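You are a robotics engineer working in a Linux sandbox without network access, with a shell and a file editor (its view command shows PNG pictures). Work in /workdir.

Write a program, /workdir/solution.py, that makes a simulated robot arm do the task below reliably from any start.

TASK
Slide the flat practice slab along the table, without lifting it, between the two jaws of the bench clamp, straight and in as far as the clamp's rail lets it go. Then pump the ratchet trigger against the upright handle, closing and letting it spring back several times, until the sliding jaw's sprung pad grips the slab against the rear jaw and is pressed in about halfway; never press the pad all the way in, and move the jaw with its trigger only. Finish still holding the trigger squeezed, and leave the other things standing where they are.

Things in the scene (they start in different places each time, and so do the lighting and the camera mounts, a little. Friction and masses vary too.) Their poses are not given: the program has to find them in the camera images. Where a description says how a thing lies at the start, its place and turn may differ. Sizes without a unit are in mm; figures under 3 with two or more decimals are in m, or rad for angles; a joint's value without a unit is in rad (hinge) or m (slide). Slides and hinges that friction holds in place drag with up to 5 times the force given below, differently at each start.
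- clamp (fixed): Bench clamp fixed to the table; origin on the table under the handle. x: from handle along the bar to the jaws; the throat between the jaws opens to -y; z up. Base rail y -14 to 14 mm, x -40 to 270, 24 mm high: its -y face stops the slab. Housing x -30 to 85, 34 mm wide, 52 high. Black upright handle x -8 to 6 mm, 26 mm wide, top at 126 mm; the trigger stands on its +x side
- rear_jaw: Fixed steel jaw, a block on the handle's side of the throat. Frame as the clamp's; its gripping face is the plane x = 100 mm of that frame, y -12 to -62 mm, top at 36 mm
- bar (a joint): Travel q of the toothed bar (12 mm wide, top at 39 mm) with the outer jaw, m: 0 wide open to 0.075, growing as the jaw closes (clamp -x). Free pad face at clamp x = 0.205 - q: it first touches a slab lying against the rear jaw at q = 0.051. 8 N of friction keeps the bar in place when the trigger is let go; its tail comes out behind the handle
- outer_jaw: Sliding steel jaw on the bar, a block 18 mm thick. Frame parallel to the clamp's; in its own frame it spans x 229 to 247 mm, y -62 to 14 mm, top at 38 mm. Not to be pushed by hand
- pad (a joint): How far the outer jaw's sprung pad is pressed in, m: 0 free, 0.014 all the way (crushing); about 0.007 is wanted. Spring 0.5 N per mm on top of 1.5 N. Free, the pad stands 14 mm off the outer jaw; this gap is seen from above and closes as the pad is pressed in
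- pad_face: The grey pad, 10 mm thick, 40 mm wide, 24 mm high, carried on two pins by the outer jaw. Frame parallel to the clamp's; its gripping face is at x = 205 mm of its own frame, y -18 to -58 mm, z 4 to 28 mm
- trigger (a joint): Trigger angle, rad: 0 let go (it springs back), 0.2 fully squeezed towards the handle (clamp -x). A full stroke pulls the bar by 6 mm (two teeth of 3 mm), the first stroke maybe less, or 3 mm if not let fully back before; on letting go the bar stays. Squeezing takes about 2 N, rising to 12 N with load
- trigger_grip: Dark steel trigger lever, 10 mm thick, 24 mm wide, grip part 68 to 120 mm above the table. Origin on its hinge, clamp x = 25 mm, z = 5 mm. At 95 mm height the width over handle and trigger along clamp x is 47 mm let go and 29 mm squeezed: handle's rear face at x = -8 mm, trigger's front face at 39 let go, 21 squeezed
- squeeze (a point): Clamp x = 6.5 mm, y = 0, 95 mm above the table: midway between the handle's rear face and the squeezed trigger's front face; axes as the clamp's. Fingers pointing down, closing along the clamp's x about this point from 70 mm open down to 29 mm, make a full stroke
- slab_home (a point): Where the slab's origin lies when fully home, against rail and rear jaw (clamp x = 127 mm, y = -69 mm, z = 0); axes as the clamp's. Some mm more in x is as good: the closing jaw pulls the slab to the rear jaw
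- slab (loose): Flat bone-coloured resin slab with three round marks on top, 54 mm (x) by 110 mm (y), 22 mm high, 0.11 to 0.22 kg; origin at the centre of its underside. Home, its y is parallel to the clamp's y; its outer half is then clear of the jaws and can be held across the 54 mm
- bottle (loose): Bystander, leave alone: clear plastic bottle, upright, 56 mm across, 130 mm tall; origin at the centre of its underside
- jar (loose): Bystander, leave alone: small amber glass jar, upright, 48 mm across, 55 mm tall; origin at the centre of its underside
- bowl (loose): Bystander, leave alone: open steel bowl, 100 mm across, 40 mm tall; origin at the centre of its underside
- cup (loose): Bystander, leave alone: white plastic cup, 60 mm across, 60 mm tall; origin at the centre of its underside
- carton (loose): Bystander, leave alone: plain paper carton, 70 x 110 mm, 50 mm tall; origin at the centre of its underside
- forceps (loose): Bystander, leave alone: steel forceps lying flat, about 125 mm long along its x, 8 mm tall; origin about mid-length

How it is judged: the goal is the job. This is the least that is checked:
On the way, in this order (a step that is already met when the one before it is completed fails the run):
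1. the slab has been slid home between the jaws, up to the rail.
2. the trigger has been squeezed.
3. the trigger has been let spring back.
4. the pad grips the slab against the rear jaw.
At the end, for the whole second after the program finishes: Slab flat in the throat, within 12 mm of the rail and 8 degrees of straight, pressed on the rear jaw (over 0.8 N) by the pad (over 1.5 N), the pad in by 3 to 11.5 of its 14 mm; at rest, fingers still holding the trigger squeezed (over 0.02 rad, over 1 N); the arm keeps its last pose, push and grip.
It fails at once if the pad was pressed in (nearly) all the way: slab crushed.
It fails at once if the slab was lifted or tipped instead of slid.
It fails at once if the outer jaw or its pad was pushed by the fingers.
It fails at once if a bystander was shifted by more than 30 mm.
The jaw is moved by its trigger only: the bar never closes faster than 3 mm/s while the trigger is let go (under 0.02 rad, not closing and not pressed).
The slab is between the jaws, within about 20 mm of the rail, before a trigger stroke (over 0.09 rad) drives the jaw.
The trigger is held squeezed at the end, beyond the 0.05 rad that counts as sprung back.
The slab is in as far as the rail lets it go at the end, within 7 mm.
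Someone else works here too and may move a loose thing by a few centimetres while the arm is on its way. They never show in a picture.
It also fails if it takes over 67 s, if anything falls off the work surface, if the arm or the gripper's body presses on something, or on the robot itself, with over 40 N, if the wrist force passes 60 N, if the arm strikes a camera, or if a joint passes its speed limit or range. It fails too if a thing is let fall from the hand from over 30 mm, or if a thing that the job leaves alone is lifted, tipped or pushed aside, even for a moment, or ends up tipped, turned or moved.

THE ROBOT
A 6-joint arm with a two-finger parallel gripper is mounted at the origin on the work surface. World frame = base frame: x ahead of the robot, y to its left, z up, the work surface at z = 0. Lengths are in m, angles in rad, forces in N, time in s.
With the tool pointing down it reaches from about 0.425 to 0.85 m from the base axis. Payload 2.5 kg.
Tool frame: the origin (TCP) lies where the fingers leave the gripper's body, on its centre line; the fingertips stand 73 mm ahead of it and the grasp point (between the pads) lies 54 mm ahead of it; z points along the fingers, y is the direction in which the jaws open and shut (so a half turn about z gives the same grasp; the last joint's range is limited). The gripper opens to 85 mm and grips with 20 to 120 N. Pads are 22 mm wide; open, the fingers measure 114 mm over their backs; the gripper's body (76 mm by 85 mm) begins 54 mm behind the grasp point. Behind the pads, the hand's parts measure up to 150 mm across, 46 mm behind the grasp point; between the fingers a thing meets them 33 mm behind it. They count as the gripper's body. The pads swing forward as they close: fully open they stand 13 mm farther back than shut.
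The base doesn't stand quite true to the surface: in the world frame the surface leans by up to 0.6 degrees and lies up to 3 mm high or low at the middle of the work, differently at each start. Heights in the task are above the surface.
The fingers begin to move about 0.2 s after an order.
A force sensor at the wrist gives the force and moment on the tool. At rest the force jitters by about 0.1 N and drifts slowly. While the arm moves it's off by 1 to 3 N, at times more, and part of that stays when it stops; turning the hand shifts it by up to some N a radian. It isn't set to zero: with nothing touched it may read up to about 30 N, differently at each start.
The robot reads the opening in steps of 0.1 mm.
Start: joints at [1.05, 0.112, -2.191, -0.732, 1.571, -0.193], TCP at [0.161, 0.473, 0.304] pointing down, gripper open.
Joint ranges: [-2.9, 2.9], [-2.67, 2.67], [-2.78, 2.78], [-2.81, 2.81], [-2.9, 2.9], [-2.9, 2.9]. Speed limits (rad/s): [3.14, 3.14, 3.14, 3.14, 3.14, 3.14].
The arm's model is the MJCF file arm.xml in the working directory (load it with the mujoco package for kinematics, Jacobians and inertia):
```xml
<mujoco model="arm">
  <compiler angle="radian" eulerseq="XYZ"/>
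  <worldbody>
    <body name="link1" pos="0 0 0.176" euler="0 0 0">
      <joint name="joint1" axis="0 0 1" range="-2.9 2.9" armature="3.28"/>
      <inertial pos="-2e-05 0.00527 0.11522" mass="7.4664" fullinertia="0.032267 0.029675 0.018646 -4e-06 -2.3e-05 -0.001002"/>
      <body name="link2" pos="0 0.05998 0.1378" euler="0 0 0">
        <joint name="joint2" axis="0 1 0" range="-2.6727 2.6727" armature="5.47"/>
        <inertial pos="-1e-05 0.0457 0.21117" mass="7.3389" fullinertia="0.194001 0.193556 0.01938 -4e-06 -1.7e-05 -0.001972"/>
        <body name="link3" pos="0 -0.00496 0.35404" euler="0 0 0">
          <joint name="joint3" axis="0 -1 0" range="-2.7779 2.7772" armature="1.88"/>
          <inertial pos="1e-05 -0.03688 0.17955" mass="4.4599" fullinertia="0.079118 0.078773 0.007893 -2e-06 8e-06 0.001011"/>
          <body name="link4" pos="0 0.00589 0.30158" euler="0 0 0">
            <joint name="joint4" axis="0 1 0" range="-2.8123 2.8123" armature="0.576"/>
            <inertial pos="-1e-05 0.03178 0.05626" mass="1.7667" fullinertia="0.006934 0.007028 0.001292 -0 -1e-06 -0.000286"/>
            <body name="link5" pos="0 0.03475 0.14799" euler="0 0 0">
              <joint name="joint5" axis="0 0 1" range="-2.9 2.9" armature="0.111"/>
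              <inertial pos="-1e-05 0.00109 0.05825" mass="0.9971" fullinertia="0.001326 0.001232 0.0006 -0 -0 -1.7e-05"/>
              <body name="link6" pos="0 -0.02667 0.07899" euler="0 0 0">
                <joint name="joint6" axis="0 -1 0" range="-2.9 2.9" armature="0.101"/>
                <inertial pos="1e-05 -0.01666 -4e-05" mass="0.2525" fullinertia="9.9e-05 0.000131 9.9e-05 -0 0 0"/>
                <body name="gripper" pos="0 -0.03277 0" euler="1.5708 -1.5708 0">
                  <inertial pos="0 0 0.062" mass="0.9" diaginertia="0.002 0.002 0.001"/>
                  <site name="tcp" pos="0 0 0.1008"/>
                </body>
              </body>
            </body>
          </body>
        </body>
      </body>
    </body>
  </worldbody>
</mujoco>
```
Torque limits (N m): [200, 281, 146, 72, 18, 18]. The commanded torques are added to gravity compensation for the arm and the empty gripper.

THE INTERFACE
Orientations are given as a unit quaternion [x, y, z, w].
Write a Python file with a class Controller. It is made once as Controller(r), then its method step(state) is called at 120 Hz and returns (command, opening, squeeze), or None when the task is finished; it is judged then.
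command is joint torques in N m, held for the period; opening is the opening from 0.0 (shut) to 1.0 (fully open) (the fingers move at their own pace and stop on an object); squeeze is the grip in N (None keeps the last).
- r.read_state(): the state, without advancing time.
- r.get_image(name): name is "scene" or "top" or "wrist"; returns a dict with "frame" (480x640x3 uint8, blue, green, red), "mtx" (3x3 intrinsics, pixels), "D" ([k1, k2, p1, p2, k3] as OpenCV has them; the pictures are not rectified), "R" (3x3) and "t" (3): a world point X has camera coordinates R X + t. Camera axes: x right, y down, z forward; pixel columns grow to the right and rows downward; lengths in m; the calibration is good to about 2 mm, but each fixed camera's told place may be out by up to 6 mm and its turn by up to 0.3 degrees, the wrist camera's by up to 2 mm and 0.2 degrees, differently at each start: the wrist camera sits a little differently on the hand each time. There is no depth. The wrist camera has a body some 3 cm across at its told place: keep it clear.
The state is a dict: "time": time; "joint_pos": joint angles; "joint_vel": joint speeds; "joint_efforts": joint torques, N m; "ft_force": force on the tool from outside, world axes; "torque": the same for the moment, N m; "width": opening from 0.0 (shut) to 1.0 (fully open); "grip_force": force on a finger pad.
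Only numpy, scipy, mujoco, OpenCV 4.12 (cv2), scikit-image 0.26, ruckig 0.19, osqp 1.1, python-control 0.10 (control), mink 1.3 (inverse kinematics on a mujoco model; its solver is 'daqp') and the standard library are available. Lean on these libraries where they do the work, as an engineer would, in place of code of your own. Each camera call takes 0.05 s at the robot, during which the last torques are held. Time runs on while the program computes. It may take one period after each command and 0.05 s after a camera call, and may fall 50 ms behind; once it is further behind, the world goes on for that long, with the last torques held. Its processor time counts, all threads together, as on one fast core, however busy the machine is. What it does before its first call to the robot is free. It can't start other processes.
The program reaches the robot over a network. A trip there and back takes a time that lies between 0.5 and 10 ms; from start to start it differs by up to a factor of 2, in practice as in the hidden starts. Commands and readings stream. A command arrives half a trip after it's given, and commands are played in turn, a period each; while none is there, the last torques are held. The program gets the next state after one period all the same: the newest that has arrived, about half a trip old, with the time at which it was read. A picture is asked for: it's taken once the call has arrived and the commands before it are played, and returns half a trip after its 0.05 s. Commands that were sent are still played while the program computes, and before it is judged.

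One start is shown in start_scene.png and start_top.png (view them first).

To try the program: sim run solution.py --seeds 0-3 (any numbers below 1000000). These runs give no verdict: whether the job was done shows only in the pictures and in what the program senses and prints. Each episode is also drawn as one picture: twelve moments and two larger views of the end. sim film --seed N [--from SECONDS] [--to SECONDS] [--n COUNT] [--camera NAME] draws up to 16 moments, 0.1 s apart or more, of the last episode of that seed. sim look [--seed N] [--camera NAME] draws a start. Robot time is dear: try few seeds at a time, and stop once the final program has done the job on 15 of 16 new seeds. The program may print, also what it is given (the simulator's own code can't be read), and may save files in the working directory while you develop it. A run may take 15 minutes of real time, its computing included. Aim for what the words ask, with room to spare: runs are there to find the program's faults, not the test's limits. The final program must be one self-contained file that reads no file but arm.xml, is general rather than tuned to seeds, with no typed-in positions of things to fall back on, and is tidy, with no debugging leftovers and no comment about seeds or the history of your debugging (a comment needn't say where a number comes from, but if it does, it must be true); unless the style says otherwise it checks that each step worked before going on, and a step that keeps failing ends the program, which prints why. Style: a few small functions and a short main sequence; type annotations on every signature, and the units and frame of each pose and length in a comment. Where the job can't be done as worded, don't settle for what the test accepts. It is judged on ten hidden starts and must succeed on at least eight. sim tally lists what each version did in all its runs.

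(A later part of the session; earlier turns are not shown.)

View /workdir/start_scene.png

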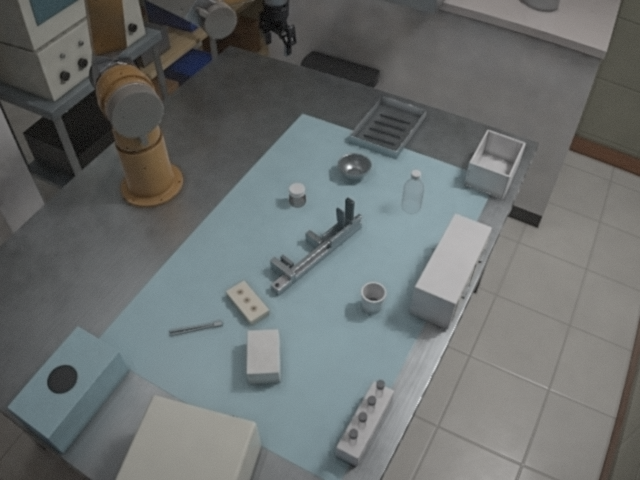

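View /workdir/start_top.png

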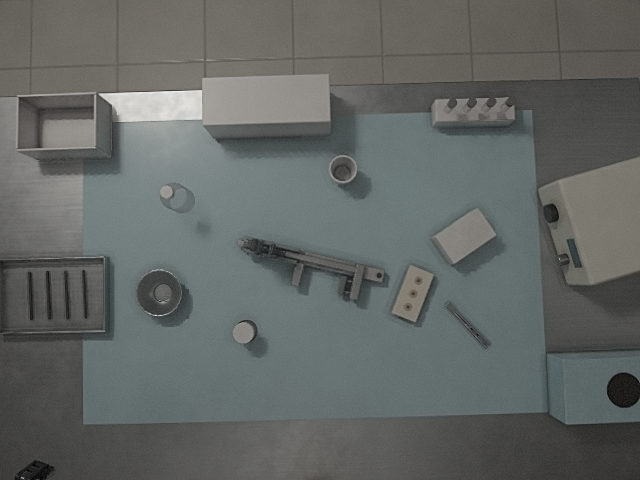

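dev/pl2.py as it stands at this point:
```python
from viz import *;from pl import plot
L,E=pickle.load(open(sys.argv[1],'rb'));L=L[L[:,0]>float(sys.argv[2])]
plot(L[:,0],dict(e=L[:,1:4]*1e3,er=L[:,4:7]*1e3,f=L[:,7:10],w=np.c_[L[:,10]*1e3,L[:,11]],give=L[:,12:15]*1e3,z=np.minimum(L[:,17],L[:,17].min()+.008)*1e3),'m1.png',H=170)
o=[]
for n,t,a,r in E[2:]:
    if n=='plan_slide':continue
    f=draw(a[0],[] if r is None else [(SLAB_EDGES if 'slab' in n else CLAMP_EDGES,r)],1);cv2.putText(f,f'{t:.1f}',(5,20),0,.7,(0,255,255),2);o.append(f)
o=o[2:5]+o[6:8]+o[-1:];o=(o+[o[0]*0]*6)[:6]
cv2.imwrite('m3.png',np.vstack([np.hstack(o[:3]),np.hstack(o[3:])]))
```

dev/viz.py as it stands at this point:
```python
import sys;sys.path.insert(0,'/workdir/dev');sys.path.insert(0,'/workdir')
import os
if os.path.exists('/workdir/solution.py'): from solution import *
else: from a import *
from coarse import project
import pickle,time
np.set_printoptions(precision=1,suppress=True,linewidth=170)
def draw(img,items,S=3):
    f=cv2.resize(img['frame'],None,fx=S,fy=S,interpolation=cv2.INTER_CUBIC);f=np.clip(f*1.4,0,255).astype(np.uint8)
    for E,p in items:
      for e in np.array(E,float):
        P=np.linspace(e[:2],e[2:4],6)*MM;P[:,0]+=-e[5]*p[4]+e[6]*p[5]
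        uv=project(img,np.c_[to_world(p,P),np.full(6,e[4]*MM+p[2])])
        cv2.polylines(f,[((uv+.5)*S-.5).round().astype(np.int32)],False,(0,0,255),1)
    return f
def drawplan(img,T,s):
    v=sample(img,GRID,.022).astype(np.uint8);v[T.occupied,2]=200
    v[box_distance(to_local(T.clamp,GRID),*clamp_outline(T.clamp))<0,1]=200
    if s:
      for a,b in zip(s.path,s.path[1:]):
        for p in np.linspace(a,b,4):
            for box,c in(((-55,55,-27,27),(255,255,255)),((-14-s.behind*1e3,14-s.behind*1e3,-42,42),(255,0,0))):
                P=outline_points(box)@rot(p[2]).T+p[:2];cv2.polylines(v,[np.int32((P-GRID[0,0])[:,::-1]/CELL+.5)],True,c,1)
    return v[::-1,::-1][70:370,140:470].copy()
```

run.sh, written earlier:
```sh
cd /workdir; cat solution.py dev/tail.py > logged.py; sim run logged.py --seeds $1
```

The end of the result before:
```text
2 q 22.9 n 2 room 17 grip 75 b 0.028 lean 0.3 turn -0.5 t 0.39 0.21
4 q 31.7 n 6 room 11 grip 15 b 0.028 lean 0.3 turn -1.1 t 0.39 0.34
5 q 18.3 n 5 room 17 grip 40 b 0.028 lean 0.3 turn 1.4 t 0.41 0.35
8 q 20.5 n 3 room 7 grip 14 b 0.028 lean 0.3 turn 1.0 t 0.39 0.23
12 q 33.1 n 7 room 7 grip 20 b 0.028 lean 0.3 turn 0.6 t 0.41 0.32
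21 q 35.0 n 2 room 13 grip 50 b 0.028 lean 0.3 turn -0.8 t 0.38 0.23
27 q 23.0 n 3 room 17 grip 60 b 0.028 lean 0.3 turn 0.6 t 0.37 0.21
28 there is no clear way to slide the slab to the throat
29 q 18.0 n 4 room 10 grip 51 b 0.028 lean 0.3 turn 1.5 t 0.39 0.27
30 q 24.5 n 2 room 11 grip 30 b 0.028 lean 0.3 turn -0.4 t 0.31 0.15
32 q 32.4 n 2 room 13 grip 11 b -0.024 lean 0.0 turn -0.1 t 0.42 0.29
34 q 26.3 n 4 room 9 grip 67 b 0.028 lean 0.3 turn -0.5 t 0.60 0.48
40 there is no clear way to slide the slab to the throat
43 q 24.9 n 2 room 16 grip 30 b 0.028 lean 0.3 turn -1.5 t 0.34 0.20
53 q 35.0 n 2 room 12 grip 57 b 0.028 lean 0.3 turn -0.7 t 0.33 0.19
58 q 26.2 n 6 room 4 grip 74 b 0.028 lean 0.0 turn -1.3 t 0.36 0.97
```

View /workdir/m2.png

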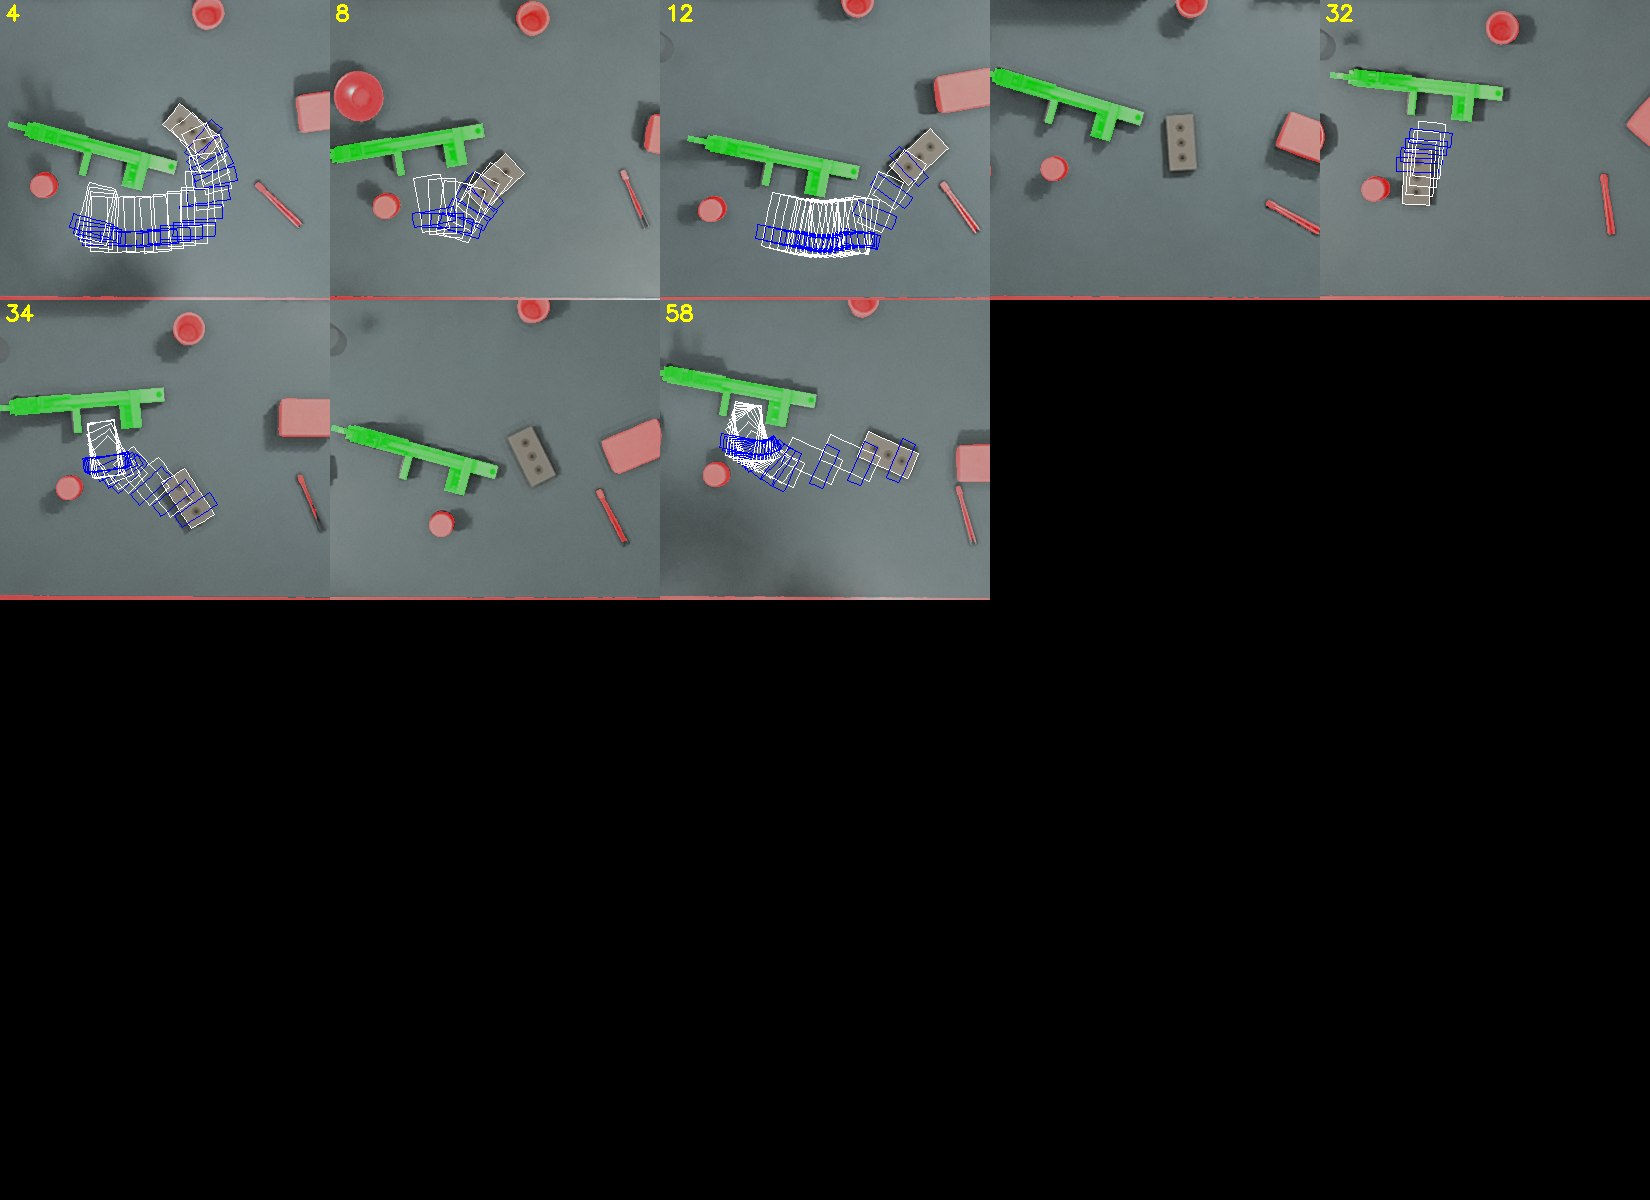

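```bash
cd /workdir; sh dev/run.sh 0; python dev/pl2.py data/r_387644.pkl 3
```

```text
seed 0: ran (27.41 s, 0.6 s of it while the program computed)
  peaks (forces smoothed over 0.04 s; joint_speed as a share of its limit): {'wrist_N': 30.08, 'joint_speed': 0.45}
  printed:
    0.0 measure_clamp [  662.1    25.     -0.  -1865.9    27.7    -0. ] w 85.0
    0.0 find_slab [ 459.8   53.8    0.2 1542.5    0.     0. ] w 85.0
    2.3 measure_clamp [  660.6    26.5     0.6 -1863.2    25.6    -0. ] w 85.0
    3.5 find_slab [ 458.1   52.6    3.1 1545.2    0.     0. ] w 85.0
    3.6 plan 0.028 0.0 2
    5.3 find_slab [ 458.3   52.6    3.4 1542.8    0.     0. ] w 68.0
    7.0 find_slab [ 458.2   52.4    3.3 1543.7    0.     0. ] w 68.0
    9.6 find_slab [ 498.5  -70.8    2.5 1282.     0.     0. ] w 52.4
    15.1 measure_clamp [  660.4    26.5     0.6 -1863.2    25.8    -0. ] w 68.0
    15.1 find_slab [ 556.4  -76.9    1.3 1279.2    0.     0. ] w 68.0
    18.0 measure_bar [  659.3    24.6     0.2 -1861.3    27.6     1.2] w 85.0
    19.3 measure_bar [  658.2    25.      0.2 -1855.6    33.7     1. ] w 27.4
    20.8 measure_bar [  658.1    25.1     0.3 -1855.5    39.5     0.8] w 27.5
    22.4 measure_bar [  658.2    25.1     0.5 -1854.6    45.7     0.8] w 27.5
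    24.0 measure_bar [  658.3    25.2     0.5 -1855.4    51.5     1.7] w 27.5
    25.5 measure_bar [  658.4    25.1     0.8 -1853.7    57.7     7.7] w 27.6
    Done: the pad is in by 7.7 mm and the trigger is held.
    data/r_387644.pkl
seed 0 drawn, picture: /workdir/pics/film_3_0.png
1 run
```

View /workdir/m1.png

View /workdir/m3.png

View /workdir/pics/film_3_0.png

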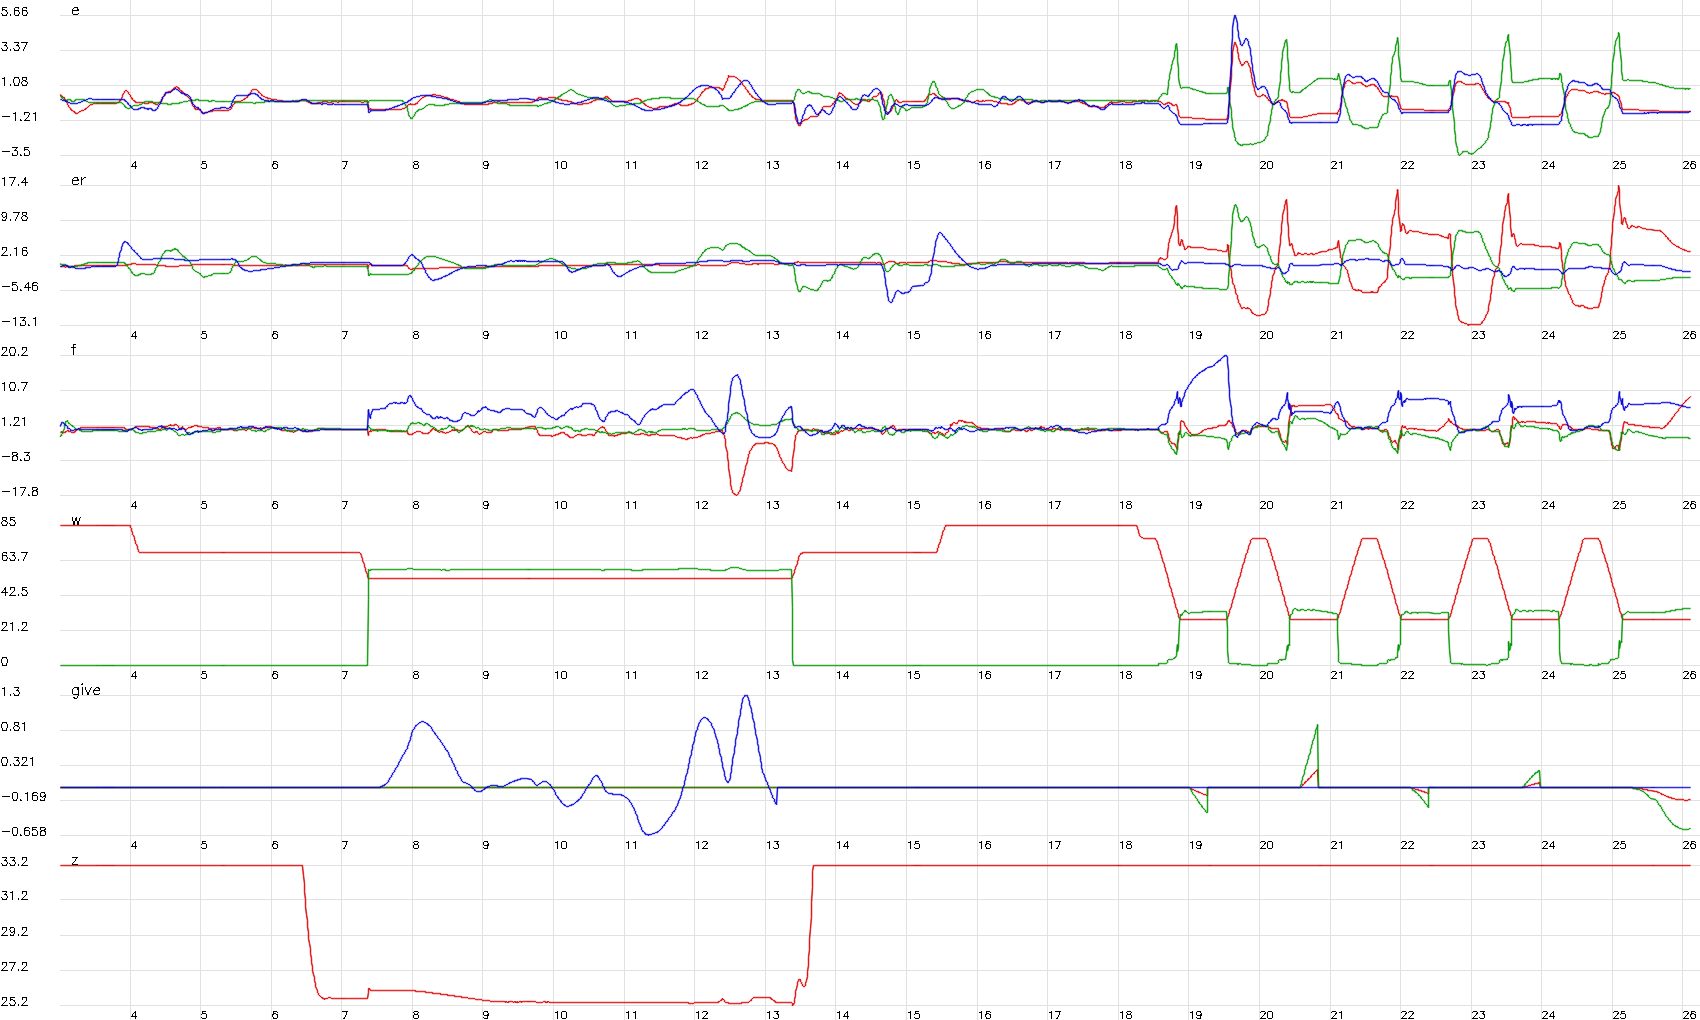

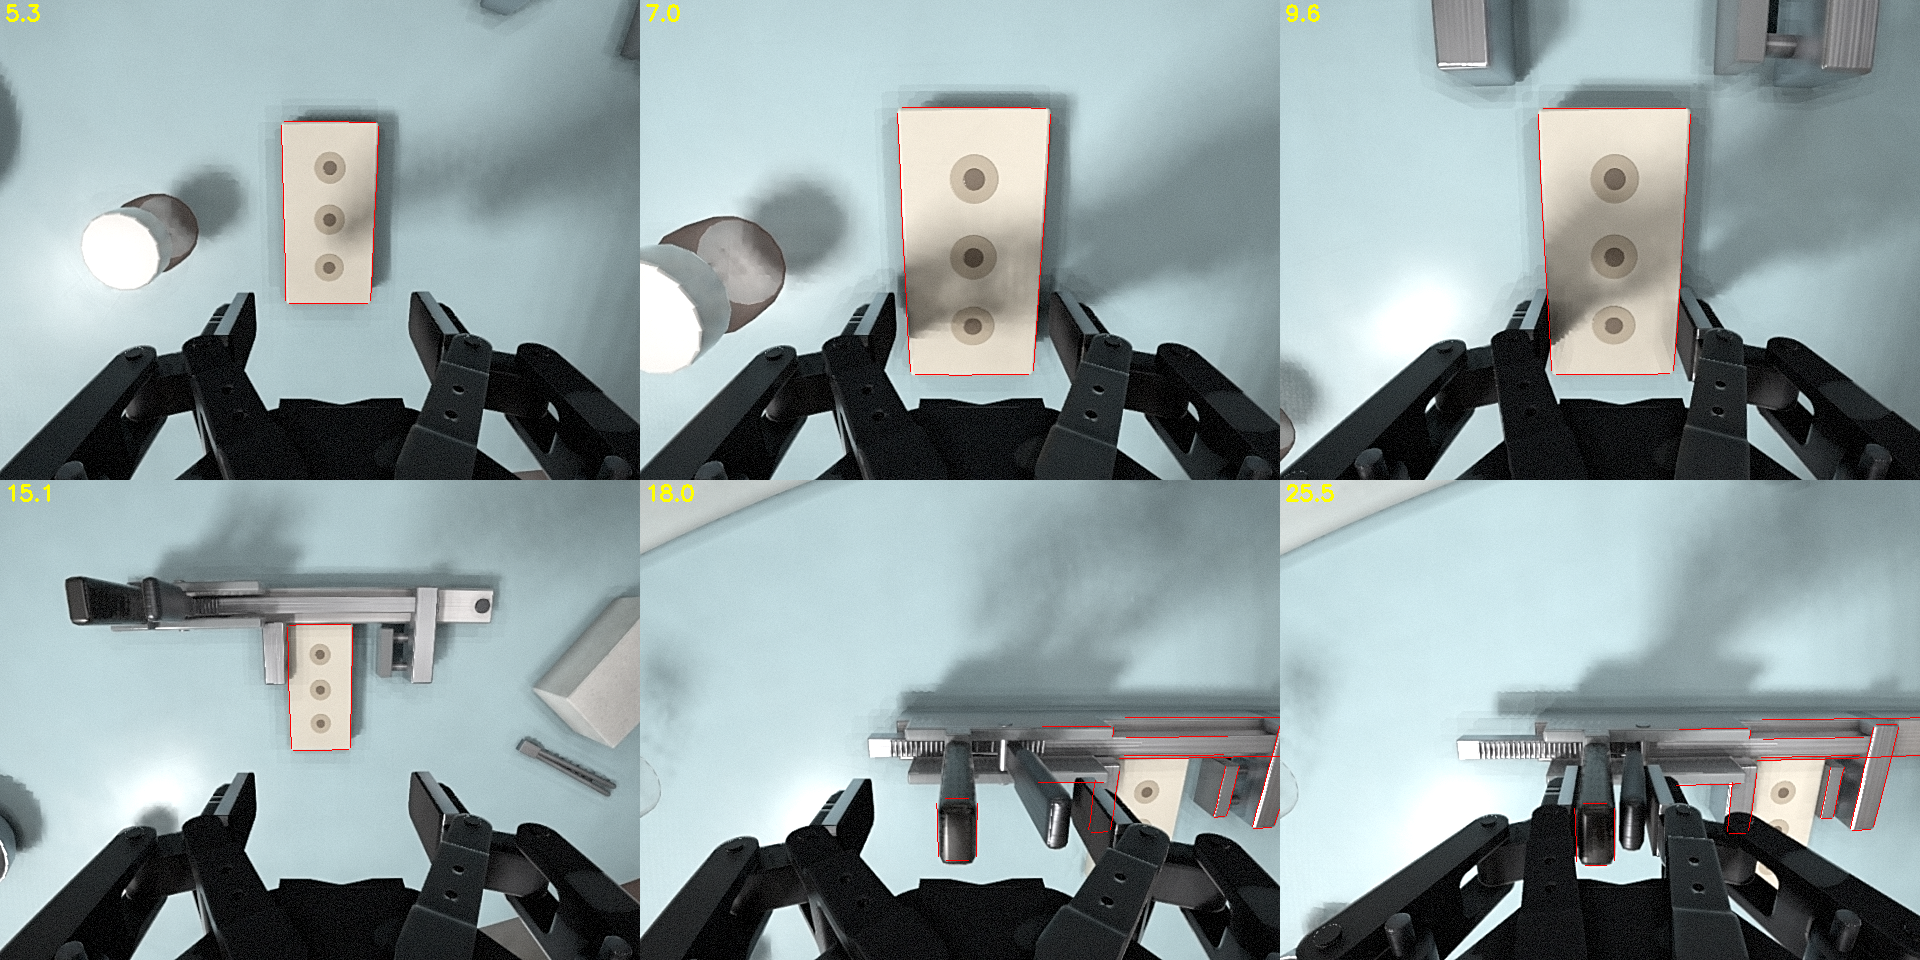

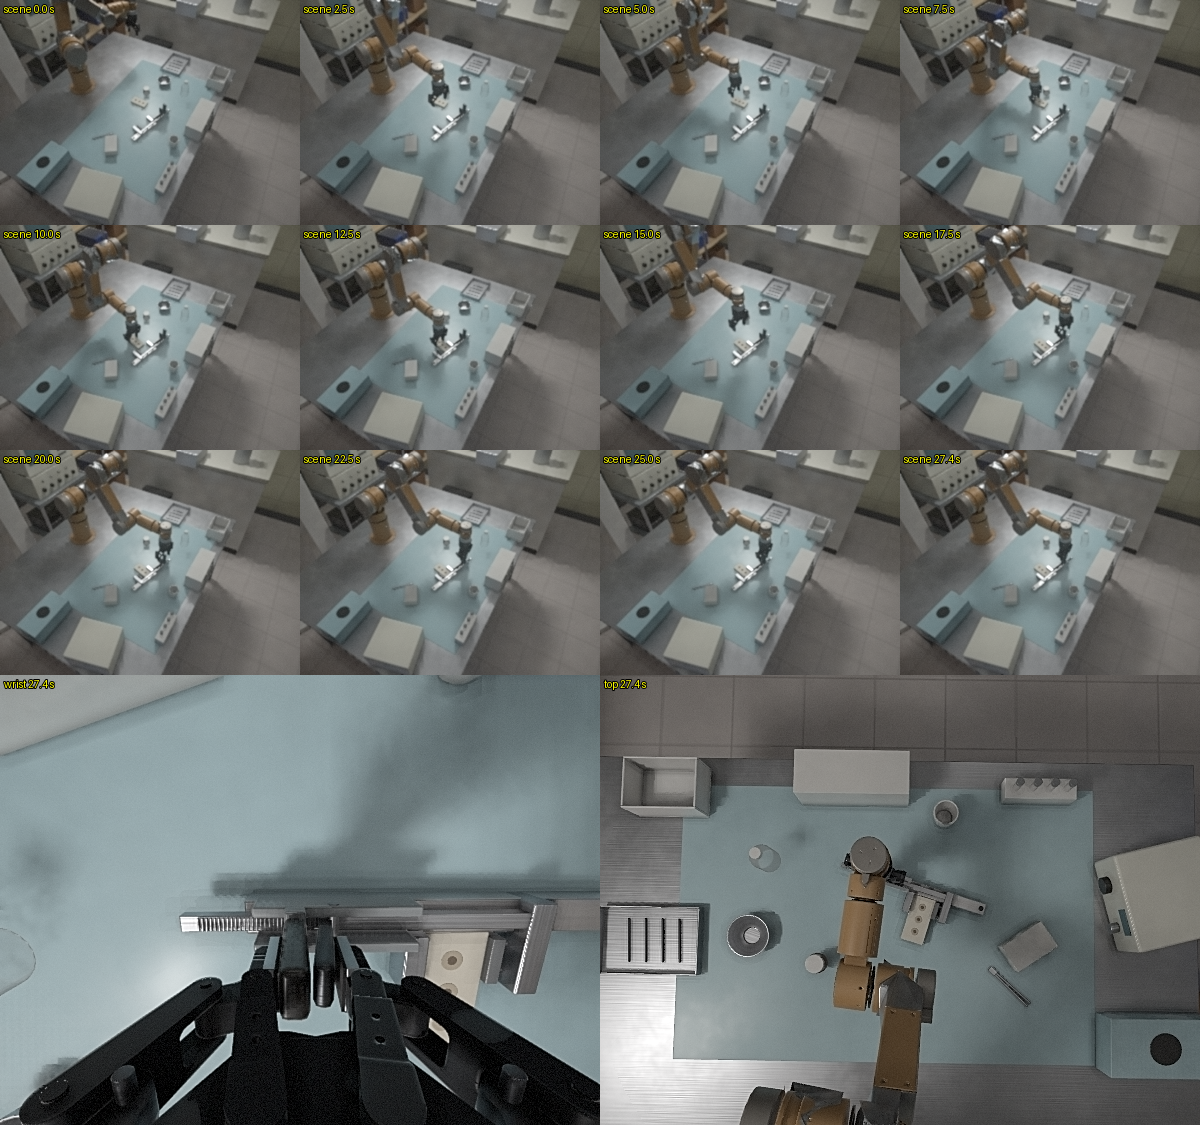

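```bash
cd /workdir; cat > dev/t3.py <<'E'
from viz import *
L,E=pickle.load(open(sys.argv[1],'rb'))
cl=[e for e in E if e[0]=='measure_clamp'][-1];B=[e for e in E if e[0]=='measure_bar']
a=draw(cl[2][0],[(CLAMP_EDGES,cl[3])],4)[380:860,220:2020]
b=np.hstack([draw(e[2][0],[(CLAMP_EDGES,e[3])],5)[1200:1800,2600:3200] for e in (B[-3],B[-2],B[-1])])
c=np.hstack([draw(e[2][0],[],5)[1300:1800,2600:3200] for e in (B[-3],B[-2],B[-1])])
cv2.imwrite('m1.png',np.vstack([a,b,c]))
for e in [cl]+B:
    p=e[3];f=lambda x:to_local(cl[3],to_world(p,[x,-.038]))[0]*1e3
    print(e[1],f(.1),f(.205-p[4]+p[5]),f(.229-p[4]))
print(to_local(cl[3],[e for e in E if e[0]=='find_slab'][-1][3][:2])*1e3)
E
python dev/t3.py data/r_387644.pkl
```

View /workdir/m1.png

```text
15.0833 100.0 179.21950328474918 203.21950509683424
17.975 102.28742310194554 180.92191489675565 203.70210796230083
19.2667 102.41498431576413 174.7019439706845 197.7089181701545
20.8333 102.30640441317303 168.65979887241727 191.82795315255743
22.4 102.31335274889668 162.4125096005478 185.5728299552746
23.975 102.23214231650809 157.42111267126472 179.72030790401894
25.5417 102.3075142389535 157.24817702420515 173.56415606560566
[129.  -69.8]
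```

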